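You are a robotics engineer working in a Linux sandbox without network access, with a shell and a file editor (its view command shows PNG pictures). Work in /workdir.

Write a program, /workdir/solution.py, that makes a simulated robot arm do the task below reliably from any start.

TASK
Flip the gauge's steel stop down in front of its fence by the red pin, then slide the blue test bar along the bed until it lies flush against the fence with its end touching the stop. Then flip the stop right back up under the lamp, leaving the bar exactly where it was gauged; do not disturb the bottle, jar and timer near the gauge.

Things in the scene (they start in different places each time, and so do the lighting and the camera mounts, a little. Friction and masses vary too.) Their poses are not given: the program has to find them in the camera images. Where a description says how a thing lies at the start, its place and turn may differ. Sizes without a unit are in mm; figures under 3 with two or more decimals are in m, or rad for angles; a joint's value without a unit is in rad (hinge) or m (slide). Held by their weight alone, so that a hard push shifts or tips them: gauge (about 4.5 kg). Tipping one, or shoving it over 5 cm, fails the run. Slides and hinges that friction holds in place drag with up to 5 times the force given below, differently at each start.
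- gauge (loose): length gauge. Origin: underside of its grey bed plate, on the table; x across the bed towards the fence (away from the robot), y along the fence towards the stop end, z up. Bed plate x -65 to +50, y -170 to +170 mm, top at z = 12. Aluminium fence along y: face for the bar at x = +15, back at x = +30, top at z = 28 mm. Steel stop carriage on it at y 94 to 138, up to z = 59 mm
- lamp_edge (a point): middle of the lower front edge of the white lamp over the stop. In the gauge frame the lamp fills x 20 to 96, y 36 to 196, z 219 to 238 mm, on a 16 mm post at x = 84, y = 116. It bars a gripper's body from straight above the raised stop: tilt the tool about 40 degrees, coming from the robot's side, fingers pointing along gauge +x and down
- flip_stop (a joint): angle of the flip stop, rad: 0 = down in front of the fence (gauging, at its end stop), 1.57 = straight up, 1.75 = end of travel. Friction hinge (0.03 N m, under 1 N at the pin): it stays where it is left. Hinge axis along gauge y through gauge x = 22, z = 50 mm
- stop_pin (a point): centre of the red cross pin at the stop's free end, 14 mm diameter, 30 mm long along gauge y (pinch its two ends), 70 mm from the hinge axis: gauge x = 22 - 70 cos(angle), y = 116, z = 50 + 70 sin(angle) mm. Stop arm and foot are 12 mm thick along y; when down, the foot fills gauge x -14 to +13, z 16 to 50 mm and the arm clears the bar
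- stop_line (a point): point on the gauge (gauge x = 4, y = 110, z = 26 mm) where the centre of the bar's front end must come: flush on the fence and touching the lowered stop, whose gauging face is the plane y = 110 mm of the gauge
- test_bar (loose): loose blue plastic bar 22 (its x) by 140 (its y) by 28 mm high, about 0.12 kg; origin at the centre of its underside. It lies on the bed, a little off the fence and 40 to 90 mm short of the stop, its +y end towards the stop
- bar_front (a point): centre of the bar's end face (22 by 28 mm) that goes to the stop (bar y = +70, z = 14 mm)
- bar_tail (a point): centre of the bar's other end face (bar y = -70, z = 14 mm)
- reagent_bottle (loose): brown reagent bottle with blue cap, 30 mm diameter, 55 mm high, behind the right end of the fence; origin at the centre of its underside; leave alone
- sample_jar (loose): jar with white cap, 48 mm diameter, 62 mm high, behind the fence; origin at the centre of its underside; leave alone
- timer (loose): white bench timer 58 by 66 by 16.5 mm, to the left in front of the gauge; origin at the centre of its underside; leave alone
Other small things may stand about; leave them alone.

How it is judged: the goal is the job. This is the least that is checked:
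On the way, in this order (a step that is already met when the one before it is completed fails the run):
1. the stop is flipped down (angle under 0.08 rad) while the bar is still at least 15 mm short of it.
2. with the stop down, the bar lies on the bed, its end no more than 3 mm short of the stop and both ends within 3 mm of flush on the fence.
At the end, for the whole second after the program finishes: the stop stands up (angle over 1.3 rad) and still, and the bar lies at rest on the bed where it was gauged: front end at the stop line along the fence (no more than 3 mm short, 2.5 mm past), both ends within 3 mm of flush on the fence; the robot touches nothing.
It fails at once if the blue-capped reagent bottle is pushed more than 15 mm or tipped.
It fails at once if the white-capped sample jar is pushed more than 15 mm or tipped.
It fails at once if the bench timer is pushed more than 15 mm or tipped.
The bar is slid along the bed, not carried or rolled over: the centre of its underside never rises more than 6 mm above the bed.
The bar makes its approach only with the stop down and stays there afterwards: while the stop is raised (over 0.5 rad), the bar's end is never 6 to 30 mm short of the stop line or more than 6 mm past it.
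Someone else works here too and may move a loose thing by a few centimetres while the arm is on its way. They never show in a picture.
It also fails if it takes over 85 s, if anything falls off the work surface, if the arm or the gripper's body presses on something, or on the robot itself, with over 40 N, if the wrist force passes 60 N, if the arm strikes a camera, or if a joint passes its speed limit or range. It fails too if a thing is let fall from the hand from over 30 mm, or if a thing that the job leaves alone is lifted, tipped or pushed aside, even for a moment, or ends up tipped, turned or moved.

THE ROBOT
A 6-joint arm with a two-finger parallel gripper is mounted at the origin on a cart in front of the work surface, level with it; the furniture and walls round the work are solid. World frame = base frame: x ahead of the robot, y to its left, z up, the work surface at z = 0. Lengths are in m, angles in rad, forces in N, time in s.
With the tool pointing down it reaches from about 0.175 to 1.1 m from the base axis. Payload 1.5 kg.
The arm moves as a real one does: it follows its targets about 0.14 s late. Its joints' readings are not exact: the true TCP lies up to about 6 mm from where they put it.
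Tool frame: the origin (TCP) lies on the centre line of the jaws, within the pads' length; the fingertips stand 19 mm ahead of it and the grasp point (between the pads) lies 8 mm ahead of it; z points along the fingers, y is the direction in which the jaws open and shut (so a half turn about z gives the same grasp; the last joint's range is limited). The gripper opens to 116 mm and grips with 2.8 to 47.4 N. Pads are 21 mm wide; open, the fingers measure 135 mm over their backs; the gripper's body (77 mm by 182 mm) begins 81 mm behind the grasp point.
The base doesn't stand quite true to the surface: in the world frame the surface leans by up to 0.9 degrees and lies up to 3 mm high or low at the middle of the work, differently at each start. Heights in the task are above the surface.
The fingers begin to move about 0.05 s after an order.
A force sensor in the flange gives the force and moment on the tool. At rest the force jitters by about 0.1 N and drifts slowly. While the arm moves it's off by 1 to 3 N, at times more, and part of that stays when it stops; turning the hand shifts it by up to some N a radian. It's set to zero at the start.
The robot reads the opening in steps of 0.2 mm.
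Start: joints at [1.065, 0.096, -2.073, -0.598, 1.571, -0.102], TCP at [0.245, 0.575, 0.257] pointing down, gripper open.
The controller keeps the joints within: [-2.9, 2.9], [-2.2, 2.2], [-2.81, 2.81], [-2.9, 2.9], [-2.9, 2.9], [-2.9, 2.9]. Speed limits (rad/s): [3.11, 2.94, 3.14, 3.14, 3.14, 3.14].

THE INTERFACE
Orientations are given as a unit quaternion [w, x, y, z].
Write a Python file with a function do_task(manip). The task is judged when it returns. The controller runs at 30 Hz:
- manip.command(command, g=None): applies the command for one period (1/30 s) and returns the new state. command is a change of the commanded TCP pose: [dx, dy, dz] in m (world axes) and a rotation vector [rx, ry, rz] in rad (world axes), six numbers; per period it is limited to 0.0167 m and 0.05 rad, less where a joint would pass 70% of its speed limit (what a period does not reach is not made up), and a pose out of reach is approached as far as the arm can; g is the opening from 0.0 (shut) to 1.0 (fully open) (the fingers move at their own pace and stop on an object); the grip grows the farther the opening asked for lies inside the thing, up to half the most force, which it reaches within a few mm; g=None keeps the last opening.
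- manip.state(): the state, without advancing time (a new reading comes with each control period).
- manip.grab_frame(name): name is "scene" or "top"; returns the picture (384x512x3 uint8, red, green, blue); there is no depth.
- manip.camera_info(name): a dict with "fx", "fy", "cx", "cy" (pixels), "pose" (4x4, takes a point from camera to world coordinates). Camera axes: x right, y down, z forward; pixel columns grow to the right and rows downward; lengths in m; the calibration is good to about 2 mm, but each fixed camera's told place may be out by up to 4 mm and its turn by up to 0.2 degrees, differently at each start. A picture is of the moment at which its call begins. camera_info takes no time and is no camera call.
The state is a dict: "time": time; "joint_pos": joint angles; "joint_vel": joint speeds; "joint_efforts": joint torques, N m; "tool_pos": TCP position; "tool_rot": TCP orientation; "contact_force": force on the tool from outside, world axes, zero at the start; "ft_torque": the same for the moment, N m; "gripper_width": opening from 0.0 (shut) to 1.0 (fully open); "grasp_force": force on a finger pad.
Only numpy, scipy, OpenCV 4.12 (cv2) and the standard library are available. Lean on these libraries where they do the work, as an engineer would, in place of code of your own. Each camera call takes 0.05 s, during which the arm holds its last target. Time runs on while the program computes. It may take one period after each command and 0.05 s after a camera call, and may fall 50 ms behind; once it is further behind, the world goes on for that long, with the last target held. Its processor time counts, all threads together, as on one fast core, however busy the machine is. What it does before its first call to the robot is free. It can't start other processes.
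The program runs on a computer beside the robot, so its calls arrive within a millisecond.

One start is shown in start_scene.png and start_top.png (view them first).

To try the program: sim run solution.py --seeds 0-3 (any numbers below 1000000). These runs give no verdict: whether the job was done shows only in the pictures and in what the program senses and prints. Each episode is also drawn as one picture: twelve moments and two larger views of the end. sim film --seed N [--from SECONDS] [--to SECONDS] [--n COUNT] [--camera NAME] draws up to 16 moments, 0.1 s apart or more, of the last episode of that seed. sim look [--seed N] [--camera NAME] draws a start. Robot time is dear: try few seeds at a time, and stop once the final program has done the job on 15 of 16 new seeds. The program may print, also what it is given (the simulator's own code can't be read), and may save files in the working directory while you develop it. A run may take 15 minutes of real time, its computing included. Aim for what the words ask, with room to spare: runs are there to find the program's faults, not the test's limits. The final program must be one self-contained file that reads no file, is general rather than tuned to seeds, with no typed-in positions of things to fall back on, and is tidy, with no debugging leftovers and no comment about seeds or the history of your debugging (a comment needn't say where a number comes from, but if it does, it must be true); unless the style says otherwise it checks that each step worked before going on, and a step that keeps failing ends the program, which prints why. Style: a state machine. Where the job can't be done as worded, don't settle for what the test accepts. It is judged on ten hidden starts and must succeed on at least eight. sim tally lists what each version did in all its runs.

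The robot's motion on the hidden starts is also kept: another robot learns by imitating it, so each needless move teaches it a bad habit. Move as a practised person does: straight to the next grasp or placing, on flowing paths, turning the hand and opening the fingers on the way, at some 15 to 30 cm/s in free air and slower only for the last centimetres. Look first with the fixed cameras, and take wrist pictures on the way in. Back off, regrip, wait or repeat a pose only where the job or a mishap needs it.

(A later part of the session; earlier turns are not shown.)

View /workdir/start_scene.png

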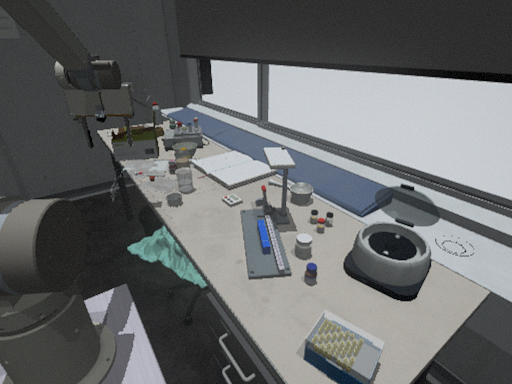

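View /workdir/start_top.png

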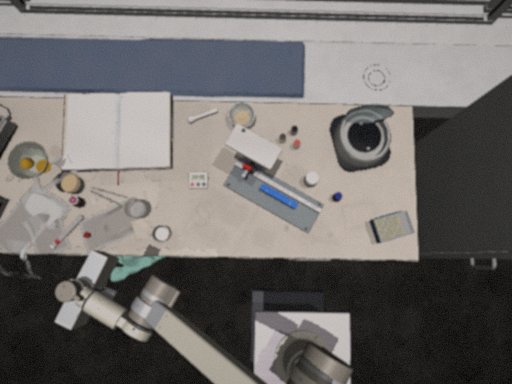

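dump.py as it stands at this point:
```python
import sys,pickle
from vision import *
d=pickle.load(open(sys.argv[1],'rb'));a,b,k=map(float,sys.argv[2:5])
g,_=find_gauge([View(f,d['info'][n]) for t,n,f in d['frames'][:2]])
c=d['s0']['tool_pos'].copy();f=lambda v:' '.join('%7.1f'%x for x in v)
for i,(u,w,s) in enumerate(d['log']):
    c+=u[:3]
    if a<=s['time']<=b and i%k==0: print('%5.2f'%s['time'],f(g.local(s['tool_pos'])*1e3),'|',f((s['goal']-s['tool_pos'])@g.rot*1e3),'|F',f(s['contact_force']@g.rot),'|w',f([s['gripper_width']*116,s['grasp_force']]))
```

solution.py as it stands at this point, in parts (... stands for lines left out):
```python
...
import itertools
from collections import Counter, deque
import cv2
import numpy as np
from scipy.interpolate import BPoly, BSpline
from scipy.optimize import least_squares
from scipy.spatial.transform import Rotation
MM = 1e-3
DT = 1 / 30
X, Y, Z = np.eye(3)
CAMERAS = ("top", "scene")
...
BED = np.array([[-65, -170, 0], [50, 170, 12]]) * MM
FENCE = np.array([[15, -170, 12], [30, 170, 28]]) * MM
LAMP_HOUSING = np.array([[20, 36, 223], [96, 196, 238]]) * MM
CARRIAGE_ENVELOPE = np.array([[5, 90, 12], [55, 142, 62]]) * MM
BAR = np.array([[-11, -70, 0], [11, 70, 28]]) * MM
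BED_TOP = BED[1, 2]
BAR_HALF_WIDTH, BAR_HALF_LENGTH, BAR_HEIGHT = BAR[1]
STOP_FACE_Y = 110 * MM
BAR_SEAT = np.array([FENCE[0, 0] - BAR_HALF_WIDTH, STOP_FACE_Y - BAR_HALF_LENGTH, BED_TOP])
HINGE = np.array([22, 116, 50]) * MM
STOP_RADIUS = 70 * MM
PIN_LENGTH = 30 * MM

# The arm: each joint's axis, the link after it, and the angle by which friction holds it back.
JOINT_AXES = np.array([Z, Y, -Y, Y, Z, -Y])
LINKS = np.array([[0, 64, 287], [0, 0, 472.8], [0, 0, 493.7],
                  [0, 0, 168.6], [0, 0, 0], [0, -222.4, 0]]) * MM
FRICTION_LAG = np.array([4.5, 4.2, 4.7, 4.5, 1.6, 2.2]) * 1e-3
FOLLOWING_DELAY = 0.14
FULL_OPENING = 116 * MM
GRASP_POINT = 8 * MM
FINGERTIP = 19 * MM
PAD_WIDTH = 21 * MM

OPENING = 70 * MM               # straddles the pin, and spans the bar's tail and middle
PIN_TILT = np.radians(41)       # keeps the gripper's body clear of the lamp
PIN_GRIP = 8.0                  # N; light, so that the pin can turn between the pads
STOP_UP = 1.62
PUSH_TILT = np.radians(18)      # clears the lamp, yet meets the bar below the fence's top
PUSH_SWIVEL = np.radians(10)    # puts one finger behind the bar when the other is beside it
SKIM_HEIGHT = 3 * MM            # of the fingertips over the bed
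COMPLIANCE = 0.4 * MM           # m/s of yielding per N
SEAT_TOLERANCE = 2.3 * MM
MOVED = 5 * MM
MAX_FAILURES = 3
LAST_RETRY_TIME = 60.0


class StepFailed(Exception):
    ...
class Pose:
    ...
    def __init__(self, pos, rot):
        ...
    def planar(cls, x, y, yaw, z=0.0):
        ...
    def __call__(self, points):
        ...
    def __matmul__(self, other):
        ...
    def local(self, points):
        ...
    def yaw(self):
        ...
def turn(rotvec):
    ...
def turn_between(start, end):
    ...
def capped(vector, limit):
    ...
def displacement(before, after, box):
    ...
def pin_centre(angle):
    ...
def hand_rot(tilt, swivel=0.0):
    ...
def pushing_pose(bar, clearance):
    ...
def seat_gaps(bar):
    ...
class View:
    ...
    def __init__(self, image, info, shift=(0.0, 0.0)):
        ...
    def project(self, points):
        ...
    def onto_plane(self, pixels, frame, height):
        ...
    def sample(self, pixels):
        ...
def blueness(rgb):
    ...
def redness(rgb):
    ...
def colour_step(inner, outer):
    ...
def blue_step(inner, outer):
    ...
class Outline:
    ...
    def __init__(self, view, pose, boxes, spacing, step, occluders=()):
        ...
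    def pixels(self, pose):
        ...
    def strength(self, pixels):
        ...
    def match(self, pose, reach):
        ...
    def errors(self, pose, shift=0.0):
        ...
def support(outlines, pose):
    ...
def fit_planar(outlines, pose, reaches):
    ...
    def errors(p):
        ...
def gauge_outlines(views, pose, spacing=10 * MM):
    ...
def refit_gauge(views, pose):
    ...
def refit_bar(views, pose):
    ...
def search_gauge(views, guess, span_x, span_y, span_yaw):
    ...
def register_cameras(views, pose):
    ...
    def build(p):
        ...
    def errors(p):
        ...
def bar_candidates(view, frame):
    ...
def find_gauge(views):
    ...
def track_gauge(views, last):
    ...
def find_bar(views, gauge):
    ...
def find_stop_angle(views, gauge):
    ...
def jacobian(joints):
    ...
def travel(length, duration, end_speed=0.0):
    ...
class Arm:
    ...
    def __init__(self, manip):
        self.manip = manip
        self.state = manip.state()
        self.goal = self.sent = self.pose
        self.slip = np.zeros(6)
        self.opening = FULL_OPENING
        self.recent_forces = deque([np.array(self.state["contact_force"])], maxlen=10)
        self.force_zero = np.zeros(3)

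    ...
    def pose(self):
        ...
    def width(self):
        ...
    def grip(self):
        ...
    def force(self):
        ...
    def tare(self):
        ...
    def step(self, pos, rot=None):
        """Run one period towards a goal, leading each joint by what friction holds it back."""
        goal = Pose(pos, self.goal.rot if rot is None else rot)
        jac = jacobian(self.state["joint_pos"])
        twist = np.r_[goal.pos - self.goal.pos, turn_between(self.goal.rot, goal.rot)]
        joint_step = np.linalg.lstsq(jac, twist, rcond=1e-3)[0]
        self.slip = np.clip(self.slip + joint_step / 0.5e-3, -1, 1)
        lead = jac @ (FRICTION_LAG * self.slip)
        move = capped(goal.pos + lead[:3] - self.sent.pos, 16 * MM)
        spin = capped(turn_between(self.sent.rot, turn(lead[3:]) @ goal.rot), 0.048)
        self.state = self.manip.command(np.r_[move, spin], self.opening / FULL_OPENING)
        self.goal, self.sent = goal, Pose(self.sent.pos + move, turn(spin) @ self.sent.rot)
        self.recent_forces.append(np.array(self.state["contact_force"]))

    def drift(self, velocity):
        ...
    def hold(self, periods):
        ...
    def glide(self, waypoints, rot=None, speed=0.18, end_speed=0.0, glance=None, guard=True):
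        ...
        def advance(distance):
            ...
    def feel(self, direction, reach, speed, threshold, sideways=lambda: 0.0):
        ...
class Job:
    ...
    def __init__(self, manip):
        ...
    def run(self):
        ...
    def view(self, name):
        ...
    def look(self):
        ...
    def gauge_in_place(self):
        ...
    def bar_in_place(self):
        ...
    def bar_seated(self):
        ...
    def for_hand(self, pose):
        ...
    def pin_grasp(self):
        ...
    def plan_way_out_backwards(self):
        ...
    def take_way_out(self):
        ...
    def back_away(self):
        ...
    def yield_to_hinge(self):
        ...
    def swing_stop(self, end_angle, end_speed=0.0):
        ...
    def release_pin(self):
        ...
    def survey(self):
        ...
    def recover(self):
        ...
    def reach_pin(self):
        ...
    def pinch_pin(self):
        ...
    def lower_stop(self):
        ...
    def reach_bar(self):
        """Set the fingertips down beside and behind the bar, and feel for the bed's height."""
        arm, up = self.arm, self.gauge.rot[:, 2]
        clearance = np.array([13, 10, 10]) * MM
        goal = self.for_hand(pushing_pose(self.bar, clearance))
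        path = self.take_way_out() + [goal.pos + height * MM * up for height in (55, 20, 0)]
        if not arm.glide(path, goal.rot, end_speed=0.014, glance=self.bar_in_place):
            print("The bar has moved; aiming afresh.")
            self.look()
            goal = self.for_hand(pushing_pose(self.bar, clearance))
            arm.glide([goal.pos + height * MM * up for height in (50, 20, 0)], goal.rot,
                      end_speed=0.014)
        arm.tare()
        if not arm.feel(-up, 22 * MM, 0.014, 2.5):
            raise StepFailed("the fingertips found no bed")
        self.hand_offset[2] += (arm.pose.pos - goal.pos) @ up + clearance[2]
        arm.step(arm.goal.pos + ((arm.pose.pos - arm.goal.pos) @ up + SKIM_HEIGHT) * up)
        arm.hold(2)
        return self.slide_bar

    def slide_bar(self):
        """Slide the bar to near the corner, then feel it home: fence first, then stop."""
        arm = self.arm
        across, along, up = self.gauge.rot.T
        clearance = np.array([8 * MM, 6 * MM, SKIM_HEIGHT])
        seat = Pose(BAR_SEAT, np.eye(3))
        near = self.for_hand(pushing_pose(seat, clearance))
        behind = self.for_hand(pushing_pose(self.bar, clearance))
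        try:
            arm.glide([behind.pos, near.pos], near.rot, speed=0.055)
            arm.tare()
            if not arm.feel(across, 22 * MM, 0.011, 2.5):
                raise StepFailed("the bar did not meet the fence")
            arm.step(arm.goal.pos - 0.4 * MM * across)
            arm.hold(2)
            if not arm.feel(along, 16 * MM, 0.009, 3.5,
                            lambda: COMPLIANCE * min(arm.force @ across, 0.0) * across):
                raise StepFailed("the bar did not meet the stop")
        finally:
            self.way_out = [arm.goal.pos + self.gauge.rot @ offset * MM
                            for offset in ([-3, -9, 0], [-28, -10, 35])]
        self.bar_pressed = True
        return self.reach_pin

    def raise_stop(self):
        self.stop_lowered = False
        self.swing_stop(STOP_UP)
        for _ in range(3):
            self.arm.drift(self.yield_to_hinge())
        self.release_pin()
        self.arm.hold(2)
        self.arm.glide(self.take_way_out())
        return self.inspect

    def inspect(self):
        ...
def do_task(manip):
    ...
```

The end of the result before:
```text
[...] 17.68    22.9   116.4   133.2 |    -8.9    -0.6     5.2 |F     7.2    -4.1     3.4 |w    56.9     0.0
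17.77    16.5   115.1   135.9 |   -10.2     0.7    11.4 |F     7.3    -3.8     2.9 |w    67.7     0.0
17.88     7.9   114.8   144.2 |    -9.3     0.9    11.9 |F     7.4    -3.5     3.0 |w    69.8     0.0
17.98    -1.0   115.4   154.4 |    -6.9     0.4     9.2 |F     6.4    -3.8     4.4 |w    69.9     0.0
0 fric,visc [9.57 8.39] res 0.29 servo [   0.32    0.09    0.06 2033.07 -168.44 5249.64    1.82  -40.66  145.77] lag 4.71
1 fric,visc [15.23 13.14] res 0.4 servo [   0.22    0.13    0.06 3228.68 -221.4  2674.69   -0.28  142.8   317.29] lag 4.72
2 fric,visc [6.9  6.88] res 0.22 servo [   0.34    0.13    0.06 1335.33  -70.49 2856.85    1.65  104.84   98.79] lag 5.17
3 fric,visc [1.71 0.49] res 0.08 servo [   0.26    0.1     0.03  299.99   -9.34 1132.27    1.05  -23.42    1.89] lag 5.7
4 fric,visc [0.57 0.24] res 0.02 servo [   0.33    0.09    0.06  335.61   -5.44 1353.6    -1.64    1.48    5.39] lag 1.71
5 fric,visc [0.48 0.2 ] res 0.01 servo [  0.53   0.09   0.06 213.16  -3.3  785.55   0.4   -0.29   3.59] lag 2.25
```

```bash
cd /workdir; python3 dump.py data/r_0.38069.pkl 9.4 13.3 2;python3 dump.py data/r_0.38069.pkl 22.8 24.6 2; python3 kin3.py data/r_0.36087.pkl | tail -20; sim film --seed 1 --from 9.5 --to 13.2 --n 6 --camera top
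```

```text
 9.43   -36.8   -78.3    40.3 |    -3.6    -0.5    -3.0 |F    -5.4    -1.3    -0.5 |w    69.9     0.0
 9.50   -36.8   -78.4    39.3 |    -3.6    -0.5    -3.0 |F    -5.4    -1.4    -0.7 |w    69.9     0.0
 9.57   -36.8   -78.3    38.3 |    -3.6    -0.5    -2.9 |F    -5.3    -1.5    -0.2 |w    69.9     0.0
 9.63   -36.8   -78.3    37.3 |    -3.6    -0.5    -2.9 |F    -6.1    -1.5     2.1 |w    69.9     1.4
 9.70   -36.6   -78.3    37.0 |    -3.8    -0.6     3.1 |F   -11.3    -4.1    10.6 |w    69.9     5.5
 9.77   -36.4   -78.1    37.8 |    -4.0    -0.8     2.4 |F    -4.9    -1.1     0.1 |w    69.9     0.0
 9.83   -36.6   -78.2    39.1 |    -3.1     0.1     1.1 |F    -5.4    -1.6    -0.7 |w    69.9     0.0
 9.90   -36.4   -78.1    40.6 |    -2.1     2.4    -0.5 |F    -5.6    -1.7    -0.5 |w    69.9     0.0
 9.97   -37.2   -77.7    40.3 |     0.1     5.9    -0.1 |F    -5.5    -1.9    -1.1 |w    69.9     0.0
10.03   -38.4   -76.1    39.2 |     2.6     9.2     0.9 |F    -5.5    -2.2    -1.0 |w    69.9     0.0
10.10   -37.6   -72.0    39.4 |     3.1    10.8     0.8 |F    -5.2    -1.8    -1.0 |w    69.9     0.0
10.17   -35.6   -66.0    40.3 |     2.5    11.0    -0.1 |F    -6.0    -2.5     0.2 |w    69.9     0.6
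10.23   -33.7   -59.2    40.8 |     1.9    10.5    -0.7 |F    -5.4    -2.1     0.2 |w    69.9     0.1
10.30   -32.3   -52.5    40.8 |     1.6    10.1    -0.7 |F    -4.5    -2.1    -0.6 |w    69.9     0.1
10.37   -31.3   -45.9    40.4 |     1.8     9.6    -0.3 |F    -5.3    -2.1    -0.4 |w    69.9     0.1
10.43   -30.5   -39.5    39.9 |     2.0     9.0     0.2 |F    -5.5    -1.8     0.1 |w    69.9     0.1
10.50   -29.6   -33.4    39.6 |     2.0     8.2     0.5 |F    -5.2    -1.7    -0.8 |w    69.9     0.1
10.57   -28.8   -27.7    39.4 |     2.0     7.2     0.7 |F    -5.6    -1.8    -1.4 |w    69.9     0.1
10.63   -28.0   -22.6    39.3 |     1.8     6.0     0.8 |F    -5.8    -2.4    -1.2 |w    69.9     0.4
10.70   -27.3   -17.9    39.2 |     1.6     4.7     0.9 |F    -5.6    -2.1    -0.3 |w    69.9     0.1
10.77   -26.6   -14.0    39.2 |     1.4     3.3     0.9 |F    -5.8    -1.9    -1.0 |w    69.9     0.1
10.83   -26.1   -10.7    39.2 |     1.2     2.0     1.0 |F    -5.9    -1.5    -0.7 |w    69.9     0.1
10.90   -25.7    -8.1    39.2 |     1.0     0.7     0.9 |F    -5.5    -1.7    -0.3 |w    69.9     0.1
10.97   -25.4    -6.2    39.2 |     0.8    -0.4     1.0 |F    -5.9    -2.0    -0.4 |w    69.9     0.3
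11.03   -25.3    -5.0    39.1 |     0.8    -1.2     1.1 |F    -6.4    -2.1    -0.1 |w    69.9     0.5
11.10   -25.2    -4.2    39.0 |     0.7    -1.9     1.1 |F    -6.6    -2.3     0.1 |w    69.9     0.6
11.17   -25.2    -3.8    39.0 |     1.1    -2.3     1.1 |F    -6.5    -2.6     0.1 |w    69.9     0.7
11.23   -25.1    -3.7    39.0 |     1.7    -2.4     1.2 |F    -7.6    -3.0     0.8 |w    69.9     1.1
11.30   -24.8    -3.8    38.9 |     2.2    -2.3     1.3 |F   -11.4    -2.3     2.7 |w    69.9     2.9
11.37   -24.5    -3.9    38.8 |    -0.0    -2.2     1.3 |F   -15.0    -1.4     5.9 |w    69.9     4.9
11.43   -24.5    -3.9    38.8 |    -0.0    -2.2     1.3 |F   -15.5    -1.3     6.0 |w    69.9     4.9
11.50   -24.7    -3.8    38.8 |    -0.2    -1.7     1.3 |F   -12.6    -3.5     4.8 |w    69.9     3.7
11.57   -24.8    -3.7    38.9 |    -0.2    -1.2     1.3 |F   -10.4    -4.1     2.7 |w    69.9     2.6
11.63   -25.0    -3.4    38.9 |    -0.1    -0.8     1.2 |F    -8.1    -3.1     1.4 |w    69.9     1.4
11.70   -25.2    -3.1    38.9 |     0.2    -0.6     1.2 |F    -6.1    -2.6    -0.4 |w    69.9     0.4
11.77   -25.3    -2.4    39.1 |     0.3    -0.7     1.0 |F    -5.7    -2.0    -0.9 |w    69.9     0.2
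11.83   -25.4    -1.5    39.1 |     0.3    -0.9     1.0 |F    -6.0    -2.0    -0.9 |w    69.9     0.2
11.90   -25.3    -0.7    39.3 |     0.3    -1.2     0.9 |F    -6.1    -1.9    -1.2 |w    69.9     0.3
11.97   -25.3     0.1    39.4 |     0.3    -1.4     0.7 |F    -5.6    -2.3    -1.3 |w    69.9     0.3
12.03   -25.3     0.9    39.5 |     0.3    -1.6     0.6 |F    -5.5    -2.2    -1.2 |w    69.9     0.3
12.10   -25.3     1.6    39.7 |     0.3    -1.7     0.5 |F    -5.8    -1.9    -1.6 |w    69.9     0.3
12.17   -25.3     2.3    39.8 |     0.3    -1.8     0.4 |F    -6.0    -2.1    -1.6 |w    69.9     0.3
12.23   -25.3     2.9    39.9 |     0.3    -1.8     0.2 |F    -6.4    -2.0    -1.4 |w    69.9     0.4
12.30   -25.3     3.6    40.0 |     0.3    -1.9     0.1 |F    -6.2    -1.8    -1.2 |w    69.9     0.4
12.37   -25.3     4.2    40.1 |     0.3    -1.9     0.0 |F    -6.4    -2.2    -1.6 |w    69.9     0.5
12.43   -25.3     4.8    40.2 |     0.3    -1.9    -0.1 |F    -6.4    -2.5    -1.3 |w    69.9     0.5
12.50   -25.3     5.5    40.3 |     0.2    -2.0    -0.2 |F    -6.7    -2.0    -1.2 |w    69.9     0.6
12.57   -25.2     6.1    40.4 |     0.2    -2.0    -0.3 |F    -6.7    -2.1    -1.1 |w    69.9     0.7
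12.63   -25.2     6.7    40.5 |     0.2    -2.0    -0.3 |F    -6.9    -2.1    -0.7 |w    69.9     0.7
12.70   -25.3     7.3    40.2 |     0.2    -1.9    -0.0 |F    -6.7    -2.0    -0.6 |w    69.9     0.5
12.77   -25.3     7.8    39.8 |     0.3    -1.9     0.3 |F    -6.6    -2.3    -0.8 |w    69.9     0.4
12.83   -25.3     8.3    39.6 |     0.2    -1.8     0.5 |F    -6.5    -2.3    -0.4 |w    69.9     0.5
12.90   -25.3     8.9    39.5 |     0.2    -1.8     0.6 |F    -6.2    -2.0     0.1 |w    69.9     0.5
12.97   -25.3     9.5    39.5 |     0.3    -1.7     0.7 |F    -6.3    -2.2     0.1 |w    69.9     0.5
13.03   -25.3    10.1    39.4 |     0.3    -1.7     0.7 |F    -6.1    -2.3     0.1 |w    69.9     0.4
13.10   -25.4    10.6    39.3 |     0.3    -1.7     0.8 |F    -6.0    -2.2    -0.2 |w    69.9     0.3
13.17   -25.4    11.2    39.3 |     0.4    -1.7     0.9 |F    -6.1    -1.9    -0.1 |w    69.9     0.2
13.23   -25.4    11.8    39.2 |     0.4    -2.0     0.9 |F    -5.6    -2.1    -0.4 |w    69.9     0.2
13.30   -25.5    12.4    39.2 |     0.4    -2.5     0.9 |F    -5.8    -1.7    -0.3 |w    69.9     0.2
22.80   -21.7    -4.1    40.5 |     0.8    -2.3    -0.4 |F    -5.9    -1.4    -0.6 |w    69.9     0.0
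22.87   -20.7    -4.6    40.2 |     0.5    -1.8    -0.1 |F    -5.3    -1.4    -0.6 |w    69.9     0.0
22.93   -19.6    -5.2    39.7 |     0.2    -1.2     0.4 |F    -5.3    -1.0    -0.4 |w    69.9     0.0
23.00   -18.5    -5.7    39.4 |    -0.2    -0.7     0.7 |F    -5.7    -1.4    -0.4 |w    69.9     0.0
23.07   -17.5    -6.1    39.2 |    -0.5    -0.3     0.9 |F    -5.8    -0.9    -0.6 |w    69.9     0.0
23.13   -16.5    -6.4    39.1 |    -0.7    -0.1     1.0 |F    -5.8    -1.4    -0.7 |w    69.9     0.0
23.20   -15.6    -6.6    39.0 |    -0.9     0.1     1.0 |F    -5.5    -1.1    -0.6 |w    69.9     0.0
23.27   -14.8    -6.7    39.0 |    -1.0     0.2     1.1 |F    -5.6    -1.2    -0.6 |w    69.9     0.0
23.33   -14.0    -6.8    39.0 |    -1.1     0.3     1.1 |F    -5.9    -1.4    -0.3 |w    69.9     0.0
23.40   -13.2    -6.8    39.0 |    -1.1     0.3     1.1 |F    -5.5    -1.6    -0.7 |w    69.9     0.0
23.47   -12.5    -6.8    39.0 |    -1.1     0.4     1.1 |F    -5.6    -1.5    -0.4 |w    69.9     0.0
23.53   -11.8    -6.8    39.0 |    -1.1     0.4     1.1 |F    -5.6    -1.4    -0.8 |w    69.9     0.0
23.60   -11.1    -6.8    38.9 |    -1.0     0.4     1.2 |F    -6.5    -1.5    -0.3 |w    69.9     0.5
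23.67   -10.7    -6.8    38.8 |    -2.6     0.3     1.3 |F    -9.8    -2.6     2.0 |w    69.9     2.2
23.73   -10.7    -6.8    38.8 |    -3.0     0.3     1.3 |F    -9.7    -2.4     1.8 |w    69.9     2.1
23.80   -11.0    -6.4    38.8 |    -2.7     0.2     1.2 |F    -6.1    -1.7    -0.3 |w    69.9     0.4
23.87   -11.6    -5.9    39.4 |    -2.2     0.3     0.7 |F    -5.6    -1.5    -0.8 |w    69.9     0.0
23.93   -12.1    -5.0    39.9 |    -1.7     0.0     0.1 |F    -5.2    -1.6    -0.9 |w    69.9     0.0
24.00   -12.8    -4.2    40.1 |    -0.9    -0.2    -0.0 |F    -5.5    -0.9    -0.8 |w    69.9     0.0
24.07   -13.5    -3.4    40.1 |    -0.2    -0.4    -0.0 |F    -5.3    -1.5    -1.0 |w    69.9     0.0
24.13   -14.1    -2.7    40.1 |     0.4    -0.5    -0.0 |F    -5.5    -1.8    -0.5 |w    69.9     0.0
24.20   -14.7    -2.1    40.1 |     1.0    -0.5    -0.1 |F    -5.4    -1.8    -0.3 |w    69.9     0.0
24.27   -14.8    -1.2    40.4 |     1.1    -0.7    -0.3 |F    -5.5    -2.1    -0.8 |w    69.9     0.1
24.33   -14.5    -0.2    40.7 |     0.8    -1.2    -0.6 |F    -5.5    -2.3    -0.8 |w    69.9     0.1
24.40   -14.3     0.4    40.6 |     0.6    -1.1    -0.5 |F    -8.1    -5.5     0.3 |w    70.1     2.0
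24.47   -14.4     0.5    40.5 |     0.6    -2.3    -0.4 |F    -8.9    -8.1     1.9 |w    70.1     3.3
24.53   -14.4     0.5    40.5 |    -0.3    -4.3    -0.1 |F    -9.0    -7.9     1.8 |w    70.1     3.1
24.60   -14.2     0.2    40.5 |    -3.9    -8.1     2.8 |F    -6.1    -2.3    -1.4 |w    70.1     0.4
11.39  -3.8   2.6   1.4  -0.9   2.0  -3.6 |  -20    7   12    2    6  -19 | [-10.08  14.99   7.09   1.74   0.53  -0.48]
11.46  -3.8   2.6   1.6  -1.0   1.2  -3.3 |  -16    4    8   -2   22  -25 | [-10.76  15.06   7.69   1.66   0.17  -0.39]
11.53   9.1  -6.2 -10.1  -7.3  -2.8   5.2 |   -3   -1    2    0    1   -0 | [ 3.43  1.21  1.36  1.18 -0.25 -0.13]
11.59   8.7  -6.2 -10.2  -7.3  -2.5   4.9 |   17   -2    1    3   -9   38 | [ 11.23 -15.    -5.77   0.12  -0.85   0.61]
11.66   7.8  -4.7   0.5  -0.7  -1.5   3.1 |   28  -10   -5   -1  -22   31 | [ 10.18 -17.5   -4.98  -0.14  -0.58   0.49]
11.72   6.5  -2.2   1.5   0.4  -0.6   2.3 |   33  -14    1   -3  -14   22 | [  9.8  -14.61  -0.4    0.37  -0.58   0.49]
11.79   5.2   0.1   2.6   1.5  -0.0   1.8 |   34   -7    0    1   -9   18 | [  9.52 -13.32   2.09   0.94  -0.58   0.5 ]
11.86   3.9   1.7   3.7   2.6   0.5   1.4 |   30   -0   -1    1   -7   18 | [  9.4  -12.52   4.35   1.58  -0.54   0.49]
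11.93   2.8   3.3   4.8   3.4   0.7   1.2 |   25   -1   -1   23   -8   16 | [ 9.36 -8.76  6.93  1.97 -0.53  0.49]
11.99   2.0   4.6   5.7   2.4   0.9   1.1 |   23   -1   13   29   -8   14 | [ 9.35 -3.66  8.66  1.69 -0.48  0.49]
12.06   1.3   4.7   5.3   1.8   0.9   0.9 |   19    2   31   26    2   14 | [ 9.37  0.48  7.97  1.72 -0.54  0.48]
12.12   1.0   4.9   4.2   1.5   0.7   0.8 |   17   -0   33   19    0   12 | [ 9.37  3.59  7.19  1.67 -0.64  0.47]
12.19   0.7   5.0   3.3   1.3   0.9   0.8 |   16   -1   29   18   -9   13 | [ 9.43  6.86  6.84  1.7  -0.55  0.48]
12.26   0.5   5.2   2.7   0.9   1.6   0.7 |   11   -1   17   35  -25   12 | [ 9.81 10.45  7.31  1.47 -0.26  0.45]
12.32   0.6   5.4   3.0  -0.1   2.5   0.6 |    9    1    9   19  -15   13 | [10.81 14.29  9.06  1.14  0.08  0.44]
12.39 -10.6   0.6 -10.1 -13.4   3.6  -6.1 |    1    0    1   -1    1   -1 | [-3.29  9.94  2.87  0.09  0.41  0.19]
12.46  -0.4  -6.8 -20.0 -23.2  -1.8   0.8 |  -10   -2   -3   -9    6   -1 | [-8.36 -8.08 -7.26 -2.52  0.42 -0.36]
12.53   9.2 -20.3 -32.6 -25.4 -16.5  14.0 |    1  -32  -96 -173  -31    0 | [ 11.82 -30.44 -13.72  -2.24  -0.72   0.24]
12.59  26.8 -36.4 -38.2 -18.3 -33.8  33.0 |   81 -145 -209 -144 -189  175 | [ 22.65 -40.76 -13.55  -1.6   -0.62   0.55]
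12.66  49.0 -44.5 -31.7  -9.9 -54.4  56.4 |  219 -272 -265  -82 -325  322 | [ 26.94 -38.05  -8.46  -1.74  -0.62   0.58]
picture: /workdir/pics/part_0_1.png
```

```bash
cd /workdir; cat > e4.py <<'E'
exec(open('ed.py').read())
rep("FOLLOWING_DELAY = 0.14\n","SERVO_INTEGRAL_TIME = 0.3\nFOLLOWING_DELAY = 0.14\n")
rep("        self.slip = np.zeros(6)\n","        self.slip = np.zeros(6)      # the way each joint last moved, from -1 to 1\n        self.absorbed = np.zeros(6)  # the part of the friction that the servos have taken up\n")
rep("""        lead = jac @ (FRICTION_LAG * self.slip)
""","""        joint_lead = FRICTION_LAG * self.slip - self.absorbed
        if self.grip < 1.2:  # the servos appear to stop integrating while the hand is loaded
            self.absorbed += joint_lead * DT / SERVO_INTEGRAL_TIME
        lead = jac @ joint_lead
""")
between("    def slide_bar(","    def raise_stop",'''    def push_to_fence(self):
        """Push the bar sideways with the finger at its middle until the fence holds it."""
        arm, across = self.arm, self.gauge.rot[:, 0]
        margin = 7 * MM
        flush = Pose([BAR_SEAT[0], self.bar.pos[1], BED_TOP], np.eye(3))
        near = self.for_hand(pushing_pose(flush, [margin, 6 * MM, SKIM_HEIGHT]))
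        arm.glide([near.pos], near.rot, speed=0.04, end_speed=0.011)
        arm.tare()
        if not arm.feel(across, 20 * MM, 0.011, 2.5):
            raise StepFailed("the bar did not meet the fence")
        self.hand_offset[0] += (arm.pose.pos - near.pos) @ across - margin
        return self.slide_to_stop

    def slide_to_stop(self):
        """Push the bar along the fence by its tail; the other finger keeps it in line."""
        arm = self.arm
        across, along, _ = self.gauge.rot.T
        seat = Pose(BAR_SEAT, np.eye(3))
        near = self.for_hand(pushing_pose(seat, [SIDE_PLAY, 6 * MM, SKIM_HEIGHT]))
        arm.step(arm.goal.pos + (near.pos - arm.goal.pos) @ across * across)
        arm.glide([near.pos], speed=0.05, end_speed=0.009)
        arm.tare()
        if not arm.feel(along, 16 * MM, 0.009, 3.5,
                        lambda: 2 * COMPLIANCE * (arm.force @ across + 1.0) * across):
            raise StepFailed("the bar did not meet the stop")
        self.way_out = [arm.goal.pos + self.gauge.rot @ offset * MM
                        for offset in ([-3, -9, 0], [-28, -10, 35])]
        self.bar_pressed = True
        return self.reach_pin

''')
rep("return self.slide_bar","return self.push_to_fence")
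rep("COMPLIANCE = 0.4","SIDE_PLAY = 1 * MM              # between finger and bar while it slides along the fence\nCOMPLIANCE = 0.4")
rep("np.radians(10)    #","np.radians(10.5)  #")
save()
E
python3 e4.py; sed -i 's/slide_bar/push_to_fence slide_to_stop/' tracer.py; cat solution.py tracer.py harness.py > dev.py; sim run dev.py --seeds 1-2; python3 dump.py data/r_0.38069.pkl 2.7 20 3
```

```text
seed 1: ran (21.1 s, 0.12 s of it while the program computed)
  peaks (forces smoothed over 0.04 s; joint_speed as a share of its limit): {'wrist_N': 12.34, 'joint_speed': 0.3}
  printed:
       look 0.0 [538.4, 218.5, -0.5] -19.83 gaps [69.   9.7 11.1] ang 1.64
       look 2.9 [538.8, 218.6, -0.5] -20.02 gaps [69. 10. 11.] ang 1.63
    reach_pin 0.2-3.0  [0. 0. 0.]
    pinch_pin 3.0-4.7 F 7.8 [ 0.  -2.1  0. ]
       look 7.2 [538.6, 218.5, -0.5] -19.9 gaps [68.8  9.8 11.1] ang 0.03
    lower_stop 4.7-7.2 F 13.5 [ 0.  -2.1  0. ]
    reach_bar 7.2-9.8  [ 0.  -2.1  3.8]
    push_to_fence 9.8-11.6 F 5.1 [ 5.8 -2.1  3.8]
    slide_to_stop 11.6-14.1 F 6.6 [ 5.8 -2.1  3.8]
       look 15.7 [538.4, 218.6, -0.5] -19.84 gaps [-0.4 -1.   0.1] ang 0.15
    reach_pin 14.1-15.8  [ 5.8 -2.1  3.8]
    pinch_pin 15.8-16.7 F 3.4 [ 5.8 -1.2  3.8]
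    raise_stop 16.7-19.6 F 9.7 [ 5.8 -1.2  3.8]
       look 19.6 [538.4, 218.7, -0.5] -19.87 gaps [-1.4 -0.7 -0. ] ang 1.61
    Done: stop at 1.61 rad; bar -1.4 mm short of the stop line, -0.7 and -0.0 mm off the fence.
    /workdir/data/r_0.38069.pkl
seed 2: ran (20.93 s, 0.08 s of it while the program computed)
  peaks (forces smoothed over 0.04 s; joint_speed as a share of its limit): {'wrist_N': 12.64, 'joint_speed': 0.35}
  printed:
       look 0.0 [500.5, 153.3, -0.2] -35.46 gaps [50.8  6.2 11.2] ang 1.52
       look 3.1 [501.2, 153.6, -0.2] -35.49 gaps [51.8  7.  11.8] ang 1.51
    reach_pin 0.2-3.2  [0. 0. 0.]
    pinch_pin 3.2-4.7 F 3.8 [0.  1.4 0. ]
       look 7.0 [500.3, 152.9, -0.2] -35.53 gaps [50.8  6.6 11.3] ang 0.11
    lower_stop 4.7-7.1 F 14.9 [0.  1.4 0. ]
    reach_bar 7.1-9.8  [0.  1.4 1.9]
    push_to_fence 9.8-11.5 F 4.4 [5.3 1.4 1.9]
    slide_to_stop 11.5-13.8 F 5.9 [5.3 1.4 1.9]
       look 15.4 [500.3, 152.3, -0.2] -35.44 gaps [-3.6  0.4  0.9] ang 0.12
    reach_pin 13.8-15.5  [5.3 1.4 1.9]
    pinch_pin 15.5-16.6 F 3.7 [5.3 4.1 1.9]
    raise_stop 16.6-19.5 F 9.3 [5.3 4.1 1.9]
       look 19.5 [501.2, 153.7, -0.2] -35.51 gaps [-3.2  0.5  0.7] ang 1.66
    Done: stop at 1.66 rad; bar -3.2 mm short of the stop line, 0.5 and 0.7 mm off the fence.
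    /workdir/data/r_0.34339.pkl
seed 1 drawn, picture: /workdir/pics/film_16_1.png
seed 2 drawn, picture: /workdir/pics/film_16_2.png
2 run
 2.75    20.7   116.6   127.7 |     0.8    -0.7    -1.8 |F    -6.7    -1.1    -1.8 |w    69.9     0.0
 2.85    21.2   116.5   127.2 |     0.2    -0.6    -1.3 |F    -6.8    -0.9    -1.8 |w    69.9     0.0
 3.05    21.5   116.5   127.1 |     0.0    -0.6    -1.2 |F    -7.0    -1.0    -1.9 |w    52.0     0.0
 3.15    21.5   116.5   127.0 |     0.0    -0.6    -1.1 |F    -6.9    -0.9    -1.8 |w    47.9     0.0
 3.25    21.5   116.4   126.8 |    -0.0    -0.5    -1.0 |F    -6.8    -0.7    -2.0 |w    45.8     0.0
 3.35    21.5   116.4   126.8 |    -0.0    -0.5    -0.9 |F    -7.0    -1.4    -1.7 |w    44.1     0.0
 3.45    21.5   116.4   126.7 |    -0.1    -0.5    -0.8 |F    -7.3    -0.7    -1.9 |w    42.2     0.0
 3.55    21.6   116.4   126.7 |    -0.1    -0.5    -0.8 |F    -6.9    -0.7    -1.8 |w    40.5     0.0
 3.65    21.6   116.4   126.7 |    -0.1    -0.5    -0.8 |F    -7.1    -1.0    -2.0 |w    38.6     0.0
 3.75    21.6   116.4   126.7 |    -0.1    -0.5    -0.8 |F    -6.8    -0.9    -2.0 |w    36.8     0.0
 3.85    21.6   116.4   126.7 |    -0.1    -0.5    -0.8 |F    -7.0    -0.8    -1.8 |w    35.0     0.0
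 3.95    21.6   116.1   126.7 |    -0.1    -0.5    -0.8 |F    -8.9    -8.2    -0.2 |w    33.3     3.5
 4.05    21.8   116.1   126.7 |    -0.3    -1.9    -0.8 |F    -8.2    -2.0    -1.8 |w    33.7     0.5
 4.15    21.6   115.2   126.5 |    -0.1    -1.2    -0.7 |F    -6.6    -0.9    -1.8 |w    33.5     0.0
 4.25    20.9   113.7   126.2 |     0.6     0.3    -0.3 |F    -6.7    -1.3    -2.2 |w    32.0     0.0
 4.35    20.7   113.7   126.4 |     0.8     0.3    -0.5 |F    -5.3     2.2    -3.7 |w    30.8     1.5
 4.45    20.6   113.8   126.4 |     0.8     0.3    -0.6 |F    -5.1     4.6    -3.5 |w    30.3     2.9
 4.55    20.6   113.9   126.4 |     0.9     0.5    -0.6 |F    -5.0     6.1    -3.2 |w    30.1     3.5
 4.65    20.7   114.0   126.4 |     0.8     0.6    -0.7 |F    -8.7     2.0    -6.1 |w    29.9     6.7
 4.75    20.6   114.2   126.4 |    -0.7     0.6    -0.8 |F    -4.8    -0.8    -4.5 |w    29.9     9.0
 4.85    19.3   114.6   126.4 |    -3.7     0.2    -0.8 |F    -3.4    -8.5    -1.7 |w    29.9     9.3
 4.95    16.9   114.9   126.3 |    -7.7    -0.6    -1.1 |F    -3.3   -13.1     2.4 |w    29.9     9.1
 5.05    11.5   115.0   125.9 |   -10.1    -1.1    -1.8 |F    -4.0   -11.4     1.3 |w    29.9     9.0
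 5.15     3.9   114.9   124.7 |   -11.0    -1.4    -2.9 |F    -3.4    -9.2    -0.3 |w    29.9     8.8
 5.25    -4.7   114.9   122.4 |   -11.1    -1.6    -4.5 |F    -3.7    -7.2    -3.0 |w    29.9     8.7
 5.35   -13.6   114.9   119.1 |   -10.5    -1.8    -6.4 |F    -2.3    -6.9    -3.9 |w    29.9     8.6
 5.45   -21.9   114.9   114.5 |    -9.4    -2.1    -8.1 |F    -2.7    -5.9    -2.7 |w    29.9     8.5
 5.55   -29.5   114.9   108.9 |    -8.0    -2.2    -9.2 |F    -2.8    -5.5    -1.2 |w    29.9     8.3
 5.65   -36.1   114.9   102.5 |    -6.2    -2.4    -9.8 |F    -3.5    -4.9    -1.5 |w    29.9     8.2
 5.75   -42.0   114.9    95.4 |    -4.0    -2.5    -9.4 |F    -2.3    -2.8    -1.9 |w    29.9     7.9
 5.85   -47.1   114.8    87.5 |    -1.3    -2.5    -7.8 |F    -1.2    -1.2    -2.3 |w    29.9     7.7
 5.95   -50.4   114.9    80.8 |     0.3    -2.5    -6.6 |F    -1.5    -1.3    -2.0 |w    29.9     7.4
 6.05   -52.8   114.8    74.8 |     1.8    -2.4    -5.3 |F    -1.5    -0.2    -0.5 |w    29.9     7.2
 6.15   -54.1   114.9    69.8 |     2.7    -2.6    -4.0 |F    -5.5    -3.2     0.2 |w    29.9     7.2
 6.25   -55.0   115.1    65.5 |     3.1    -2.9    -2.6 |F    -7.9    -6.2     1.1 |w    29.9     7.2
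 6.35   -55.4   115.1    62.1 |     3.3    -3.1    -1.4 |F    -7.7    -7.4     0.1 |w    29.9     7.1
 6.45   -55.7   115.1    59.7 |     3.4    -3.4    -0.7 |F    -7.2    -6.4     0.4 |w    29.9     7.1
 6.55   -55.8   115.0    58.0 |     3.5    -3.5    -0.5 |F    -7.9    -5.1     0.7 |w    29.9     7.1
 6.65   -55.8   115.1    56.5 |     3.4    -3.7    -0.5 |F   -10.0    -5.8     0.7 |w    29.9     7.1
 6.75   -55.8   115.0    55.1 |     3.4    -3.9    -0.6 |F    -9.5    -5.0     0.7 |w    29.9     7.1
 6.85   -55.8   115.0    53.8 |     3.3    -4.1    -0.8 |F    -9.8    -4.9     0.5 |w    29.9     7.1
 6.95   -55.8   115.0    52.4 |     3.1    -4.2    -0.9 |F    -9.3    -5.0     0.5 |w    29.9     7.1
 7.05   -55.7   115.1    51.3 |     3.0    -4.5    -1.4 |F   -13.5    -7.8     5.7 |w    29.9     7.2
 7.15   -55.7   115.2    51.1 |     2.9    -4.6     1.0 |F    -6.7    -3.4     0.5 |w    30.4     1.2
 7.35   -56.1   115.0    51.4 |     0.2    -4.3     4.3 |F    -6.7    -1.5    -1.9 |w    52.7     0.0
 7.45   -58.4   113.5    53.3 |    -6.0    -2.8    12.1 |F    -6.1    -0.9    -2.2 |w    65.3     0.0
 7.55   -64.5   112.3    60.2 |   -12.2    -1.6    19.5 |F    -6.3    -1.8    -2.7 |w    69.4     0.0
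 7.65   -73.3   111.0    73.0 |    -7.5   -17.7    17.0 |F    -5.8    -1.7    -2.2 |w    69.9     0.0
 7.75   -79.5   102.3    87.4 |     2.8   -34.3     5.9 |F    -7.1    -1.2    -0.1 |w    69.9     0.0
 7.85   -78.7    81.4    94.5 |     7.8   -39.7     0.6 |F    -7.9    -0.2    -1.1 |w    69.9     0.0
 7.95   -74.1    55.2    96.1 |     9.8   -39.8    -0.2 |F    -5.3    -0.4    -0.4 |w    69.9     0.0
 8.05   -67.8    28.7    97.2 |    10.0   -38.5    -1.0 |F    -7.2    -0.4    -1.9 |w    69.9     0.0
 8.15   -61.0     3.2    98.1 |     9.2   -36.4    -2.6 |F    -4.9    -1.9    -0.7 |w    69.9     0.0
 8.25   -54.3   -20.4    98.8 |     7.8   -33.7    -5.3 |F    -6.5    -1.6    -0.9 |w    69.9     0.0
 8.40   -46.3   -49.6    97.2 |     4.3   -22.0    -8.2 |F    -4.8    -1.5     0.2 |w    69.9     0.0
 8.50   -43.8   -63.0    92.3 |     3.8   -16.0   -14.9 |F    -5.2    -1.4    -0.8 |w    69.9     0.0
 8.60   -39.4   -71.1    85.9 |    -0.7    -7.9   -20.7 |F    -5.5    -0.9    -0.0 |w    69.9     0.0
 8.70   -39.8   -75.0    73.0 |    -0.3    -4.0   -16.7 |F    -5.2    -1.7    -1.1 |w    69.9     0.0
 8.80   -42.2   -77.1    61.1 |     2.1    -1.9   -10.8 |F    -5.2    -1.8    -1.0 |w    69.9     0.0
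 8.90   -43.1   -77.9    53.2 |     3.0    -1.1    -6.7 |F    -5.8    -1.9    -0.9 |w    69.9     0.0
 9.00   -41.7   -77.7    48.8 |     1.7    -1.3    -4.5 |F    -5.4    -1.7    -0.8 |w    69.9     0.0
 9.10   -40.5   -77.7    46.3 |     0.4    -1.3    -3.5 |F    -5.4    -1.7    -0.7 |w    69.9     0.0
 9.20   -39.9   -77.9    44.7 |    -0.1    -1.1    -3.3 |F    -5.3    -1.4    -0.3 |w    69.9     0.0
 9.30   -39.8   -78.2    43.3 |    -0.3    -0.8    -3.2 |F    -5.4    -1.2    -0.3 |w    69.9     0.0
 9.40   -39.7   -78.3    41.8 |    -0.3    -0.7    -3.1 |F    -5.6    -1.4    -0.8 |w    69.9     0.0
 9.50   -39.8   -78.4    40.2 |    -0.3    -0.6    -2.9 |F    -5.4    -1.4    -0.6 |w    69.9     0.0
 9.60   -39.8   -78.5    38.7 |    -0.2    -0.5    -2.8 |F    -5.4    -1.2    -0.2 |w    69.9     0.0
 9.70   -39.8   -78.5    37.3 |    -0.3    -0.5    -2.8 |F    -6.3    -1.9     3.3 |w    69.9     1.9
 9.80   -39.7   -78.4    37.1 |    -0.4    -0.6     2.9 |F   -10.6    -4.6     5.3 |w    69.9     3.0
 9.90   -39.7   -78.4    38.9 |     1.1    -0.3     1.2 |F    -5.7    -1.8    -0.9 |w    69.9     0.0
10.00   -39.5   -78.5    40.0 |     6.1     1.0     0.1 |F    -5.3    -1.2    -0.6 |w    69.9     0.0
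10.10   -37.8   -79.2    39.2 |     9.8     2.9     0.9 |F    -5.6    -1.6    -1.1 |w    69.9     0.0
10.20   -31.4   -77.5    40.8 |     6.8     1.8    -0.7 |F    -5.2    -1.4     0.0 |w    69.9     0.0
10.30   -25.7   -75.6    41.8 |     2.6     0.3    -1.7 |F    -4.7    -1.6    -0.6 |w    69.9     0.0
10.40   -23.3   -75.1    41.5 |     1.3    -0.3    -1.4 |F    -5.4    -1.3    -0.7 |w    69.9     0.0
10.50   -22.5   -75.1    40.9 |     1.6    -0.2    -0.8 |F    -5.5    -1.5    -0.5 |w    69.9     0.0
10.60   -21.7   -75.1    40.7 |     1.8    -0.2    -0.6 |F    -5.5    -1.4    -0.4 |w    69.9     0.2
10.70   -20.5   -75.0    40.7 |     1.8    -0.3    -0.6 |F    -5.9    -1.6    -0.2 |w    69.9     0.2
10.80   -19.2   -75.0    40.7 |     1.6    -0.4    -0.6 |F    -6.1    -1.5    -0.6 |w    69.9     0.1
10.90   -18.1   -74.9    40.7 |     1.5    -0.4    -0.7 |F    -5.6    -1.4    -0.4 |w    69.9     0.1
11.00   -16.9   -74.9    40.8 |     1.5    -0.4    -0.7 |F    -5.7    -1.8    -0.8 |w    69.9     0.1
11.10   -15.8   -74.9    40.8 |     1.5    -0.4    -0.7 |F    -5.8    -1.5    -0.7 |w    69.9     0.1
11.20   -14.7   -74.9    40.8 |     1.5    -0.4    -0.7 |F    -5.7    -1.5    -0.8 |w    69.9     0.1
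11.30   -13.6   -74.9    40.8 |     1.4    -0.4    -0.7 |F    -6.0    -1.6    -1.1 |w    69.9     0.1
11.40   -12.4   -74.9    40.8 |     1.4    -0.4    -0.7 |F    -5.6    -1.5    -1.0 |w    69.9     0.1
11.50   -11.3   -74.9    40.8 |     1.4    -0.4    -0.8 |F    -5.7    -1.6    -1.1 |w    69.9     0.1
11.60   -10.5   -74.9    40.7 |     1.7    -0.5    -0.6 |F    -8.3    -1.7    -0.0 |w    69.9     1.3
11.70   -10.3   -74.8    40.6 |    -1.0    -0.3    -0.5 |F    -9.5    -2.6     1.1 |w    69.9     2.0
11.80   -10.8   -74.1    40.8 |    -0.5     1.7    -0.7 |F    -5.6    -2.0    -1.0 |w    69.9     0.2
11.90   -12.4   -71.9    41.0 |     1.1     4.9    -1.0 |F    -5.5    -1.6    -0.3 |w    69.9     0.0
12.00   -13.3   -67.8    41.1 |     2.0     7.7    -1.1 |F    -4.7    -2.5    -1.2 |w    69.9     0.0
12.10   -12.6   -61.2    41.7 |     1.3     9.0    -1.6 |F    -5.1    -1.6    -1.8 |w    69.9     0.1
12.20   -11.5   -53.1    42.7 |     0.2     9.0    -2.6 |F    -5.8    -1.7    -0.6 |w    69.9     0.1
12.30   -11.3   -45.0    42.5 |     0.0     8.9    -2.4 |F    -5.2    -1.9     0.2 |w    69.9     0.2
12.40   -11.4   -37.3    41.8 |     0.1     8.5    -1.8 |F    -5.0    -2.5     0.1 |w    69.9     0.2
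12.50   -11.4   -30.2    41.3 |     0.2     7.7    -1.3 |F    -5.7    -1.9     0.2 |w    69.9     0.2
12.60   -11.4   -23.7    41.1 |     0.2     6.5    -1.0 |F    -5.5    -1.8     0.1 |w    69.9     0.2
12.70   -11.3   -18.3    41.0 |     0.1     5.1    -0.9 |F    -5.6    -2.1     0.5 |w    69.9     0.2
12.80   -11.3   -14.0    40.9 |     0.1     3.7    -0.9 |F    -5.4    -2.1    -0.3 |w    69.9     0.2
12.90   -11.3   -10.9    40.9 |     0.0     2.5    -0.8 |F    -4.9    -1.6    -0.3 |w    69.9     0.2
13.00   -11.2    -8.7    40.9 |     0.0     1.5    -0.8 |F    -5.2    -2.6    -0.1 |w    69.9     0.2
13.10   -11.2    -7.3    40.9 |     0.0     1.0    -0.8 |F    -5.5    -2.2    -0.2 |w    69.9     0.2
13.20   -11.2    -6.2    40.8 |     0.1     0.9    -0.7 |F    -5.7    -2.6    -0.0 |w    69.9     0.2
13.30   -11.2    -5.4    40.8 |     0.1     0.9    -0.7 |F    -5.8    -1.9    -0.1 |w    69.9     0.2
13.40   -11.1    -4.4    40.8 |     0.1     0.9    -0.7 |F    -5.7    -2.3    -0.2 |w    69.9     0.2
13.50   -11.0    -3.5    40.8 |     0.1     0.9    -0.7 |F    -6.0    -2.2    -0.2 |w    69.9     0.3
13.60   -11.0    -2.6    40.8 |     0.1     0.8    -0.7 |F    -5.8    -2.3    -0.4 |w    69.9     0.3
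13.70   -11.0    -1.6    40.8 |     0.1     0.8    -0.7 |F    -6.1    -2.2    -0.8 |w    69.9     0.3
13.80   -10.9    -0.7    40.8 |     0.1     0.8    -0.7 |F    -6.0    -2.2    -0.6 |w    69.9     0.4
13.90   -10.9     0.2    40.8 |     0.1     0.8    -0.7 |F    -6.3    -2.0    -0.7 |w    69.9     0.5
14.00   -10.9     0.6    40.7 |     0.0     1.3    -0.6 |F    -7.4    -5.2     1.3 |w    70.1     1.9
14.10   -10.9     0.8    40.6 |    -0.2    -0.4    -0.5 |F    -8.4    -7.3     2.6 |w    70.1     3.0
14.20   -10.8     0.4    40.6 |    -4.4    -5.7     2.7 |F    -6.3    -0.9    -0.7 |w    70.1     0.9
14.30   -12.7    -2.8    44.7 |   -11.7    -5.6    10.1 |F    -4.4    -1.4    -1.2 |w    69.9     0.0
14.40   -20.4    -8.3    53.5 |   -15.7     6.5    15.6 |F    -5.0    -1.9    -0.7 |w    69.9     0.0
14.50   -31.3    -6.1    65.7 |   -15.7    22.2    13.2 |F    -6.4    -1.7    -1.8 |w    69.9     0.0
14.60   -41.7     7.4    76.0 |   -15.0    30.1    10.2 |F    -5.2    -1.4    -1.6 |w    69.9     0.0
14.70   -52.1    26.7    84.4 |   -13.3    33.0     7.4 |F    -5.4    -1.6    -1.3 |w    69.9     0.0
14.80   -61.7    48.7    90.3 |   -11.1    32.6     5.7 |F    -5.8    -1.4    -1.9 |w    69.9     0.0
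14.95   -73.8    80.9    96.9 |    -4.0    20.5     0.8 |F    -7.3    -1.2    -2.5 |w    69.9     0.0
15.05   -77.6    95.5    98.8 |     4.1    18.6    -8.7 |F    -7.4    -1.1    -1.6 |w    69.9     0.0
15.15   -73.9   107.0    95.5 |    10.0     7.1   -16.3 |F    -7.1    -1.3    -1.9 |w    69.9     0.0
15.25   -67.5   112.9    85.7 |    10.8     1.1   -14.9 |F    -7.0    -0.6    -2.2 |w    69.9     0.0
15.35   -61.3   113.6    75.3 |     9.5     0.4   -10.2 |F    -6.2    -1.2    -1.9 |w    69.9     0.0
15.45   -54.9   113.2    68.2 |     6.1     0.8    -6.5 |F    -6.8    -1.5    -1.9 |w    69.9     0.0
15.55   -50.2   113.4    64.0 |     2.8     0.6    -3.8 |F    -6.9    -1.1    -2.1 |w    69.9     0.0
15.65   -47.7   113.7    62.0 |     0.6     0.3    -2.2 |F    -6.9    -1.2    -2.2 |w    69.9     0.0
15.85   -46.7   114.1    61.2 |    -0.3    -0.1    -1.4 |F    -7.0    -1.0    -1.7 |w    60.0     0.0
15.95   -46.7   114.2    61.2 |    -0.4    -0.2    -1.4 |F    -7.1    -1.3    -1.9 |w    47.2     0.0
16.05   -46.7   114.3    61.0 |    -0.4    -0.3    -1.2 |F    -7.1    -1.1    -1.9 |w    39.0     0.0
16.15   -46.7   114.3    60.9 |    -0.4    -0.2    -1.0 |F    -6.9    -1.1    -1.8 |w    36.4     0.0
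16.25   -46.7   114.3    60.7 |    -0.4    -0.2    -0.9 |F    -7.1    -1.3    -1.9 |w    34.5     0.0
16.35   -46.7   114.2    60.7 |    -0.4    -0.2    -0.9 |F    -7.1    -1.3    -1.9 |w    32.7     0.0
16.45   -46.7   114.4    60.7 |    -0.4    -0.4    -0.9 |F    -5.9     1.6    -2.2 |w    30.8     1.4
16.55   -46.6   114.8    60.8 |    -0.5    -0.4    -1.0 |F    -7.7    -0.9    -2.0 |w    30.6     0.0
16.65   -46.6   114.8    60.8 |    -0.5    -0.4    -1.0 |F    -6.8     0.5    -1.9 |w    30.1     0.8
16.75   -46.6   114.8    60.8 |    -0.4    -0.4    -0.8 |F    -7.5     1.3    -0.1 |w    29.9     9.0
16.85   -46.6   114.8    60.7 |    -0.4    -0.2     2.2 |F    -7.2     3.3     1.5 |w    29.9    10.2
16.95   -46.6   114.9    61.9 |     0.2    -0.1     6.5 |F    -3.2     0.5    -5.5 |w    29.9    10.3
17.05   -46.6   114.9    66.5 |     1.8     0.0     9.5 |F     0.0     1.7    -6.2 |w    29.9    10.3
17.15   -46.3   114.9    73.0 |     4.5    -0.0    11.7 |F    -0.1     0.3    -7.1 |w    29.9    10.3
17.25   -44.5   114.9    81.0 |     7.3     0.1    12.8 |F    -4.0     0.5    -7.2 |w    29.9    10.3
17.35   -40.8   114.9    90.7 |     9.5     0.2    11.8 |F    -8.7    -1.2    -6.1 |w    29.9    10.3
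17.45   -35.4   114.6   100.5 |    11.3     0.5     9.7 |F    -5.9     6.1    -6.6 |w    29.9    10.1
17.55   -28.2   114.6   109.8 |    12.0     0.7     6.8 |F    -8.8     3.4    -5.5 |w    29.9    10.3
17.65   -20.1   114.7   117.2 |    12.1     0.8     4.3 |F   -10.9     0.1    -3.2 |w    29.9    10.2
17.75   -11.1   114.7   123.3 |    10.9     0.8     1.7 |F   -10.9    -1.8    -1.6 |w    29.9    10.1
17.85    -2.3   114.7   127.7 |     9.3     0.7    -0.3 |F    -9.7    -2.9    -2.2 |w    29.9    10.0
17.95     5.6   114.7   130.4 |     7.6     0.7    -1.8 |F   -10.2    -4.1    -2.9 |w    29.9    10.0
18.05    12.3   114.7   132.1 |     5.9     0.6    -2.9 |F   -10.1    -3.9    -1.3 |w    29.9     9.9
18.15    18.2   114.7   132.7 |     3.9     0.4    -3.2 |F   -10.4    -5.6     4.2 |w    29.9     9.9
18.25    22.7   114.7   132.9 |     2.1     0.2    -3.0 |F    -9.7    -5.7     4.1 |w    29.9     9.9
18.35    25.7   114.7   132.9 |     0.8     0.1    -2.9 |F    -9.6    -4.4     2.1 |w    29.9     9.9
18.45    27.5   114.6   132.8 |    -0.1     0.0    -2.8 |F   -10.5    -4.1     1.0 |w    29.9     9.9
18.55    28.4   114.6   132.8 |    -0.8    -0.1    -2.6 |F   -10.2    -4.3     2.4 |w    29.9     9.9
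18.65    28.8   114.6   132.8 |    -1.1    -0.2    -2.4 |F   -10.0    -4.3     2.2 |w    29.9     9.9
18.75    28.8   114.6   132.8 |    -1.1    -0.3    -2.4 |F    -9.9    -4.6     2.4 |w    29.9     9.9
18.85    28.7   114.8   132.5 |    -1.0    -0.6    -2.1 |F    -6.6    -0.9    -1.9 |w    36.1     0.0
18.95    28.7   114.9   132.8 |    -3.8    -0.6     0.9 |F    -6.2    -0.8    -2.4 |w    48.4     0.0
19.05    26.3   114.3   134.6 |    -8.0     0.0     6.6 |F    -6.2    -0.8    -2.7 |w    61.4     0.0
19.15    20.0   113.7   139.5 |    -9.7     0.6    10.8 |F    -6.2    -1.8    -3.3 |w    68.9     0.0
19.25    12.2   114.0   148.5 |    -9.3     0.3    10.5 |F    -5.7    -1.2    -1.7 |w    69.9     0.0
19.35     4.6   114.7   158.0 |    -7.5    -0.4     7.6 |F    -6.7    -1.0    -2.4 |w    69.9     0.0
19.45    -1.7   115.1   165.6 |    -4.8    -0.8     4.2 |F    -6.4    -1.7    -1.7 |w    69.9     0.0
19.55    -6.0   115.2   170.3 |    -2.2    -0.9     1.3 |F    -6.6    -1.1    -2.2 |w    69.9     0.0
19.65    -8.1   115.2   172.4 |    -0.3    -0.8    -0.5 |F    -6.7    -1.1    -2.0 |w    69.9     0.0
```

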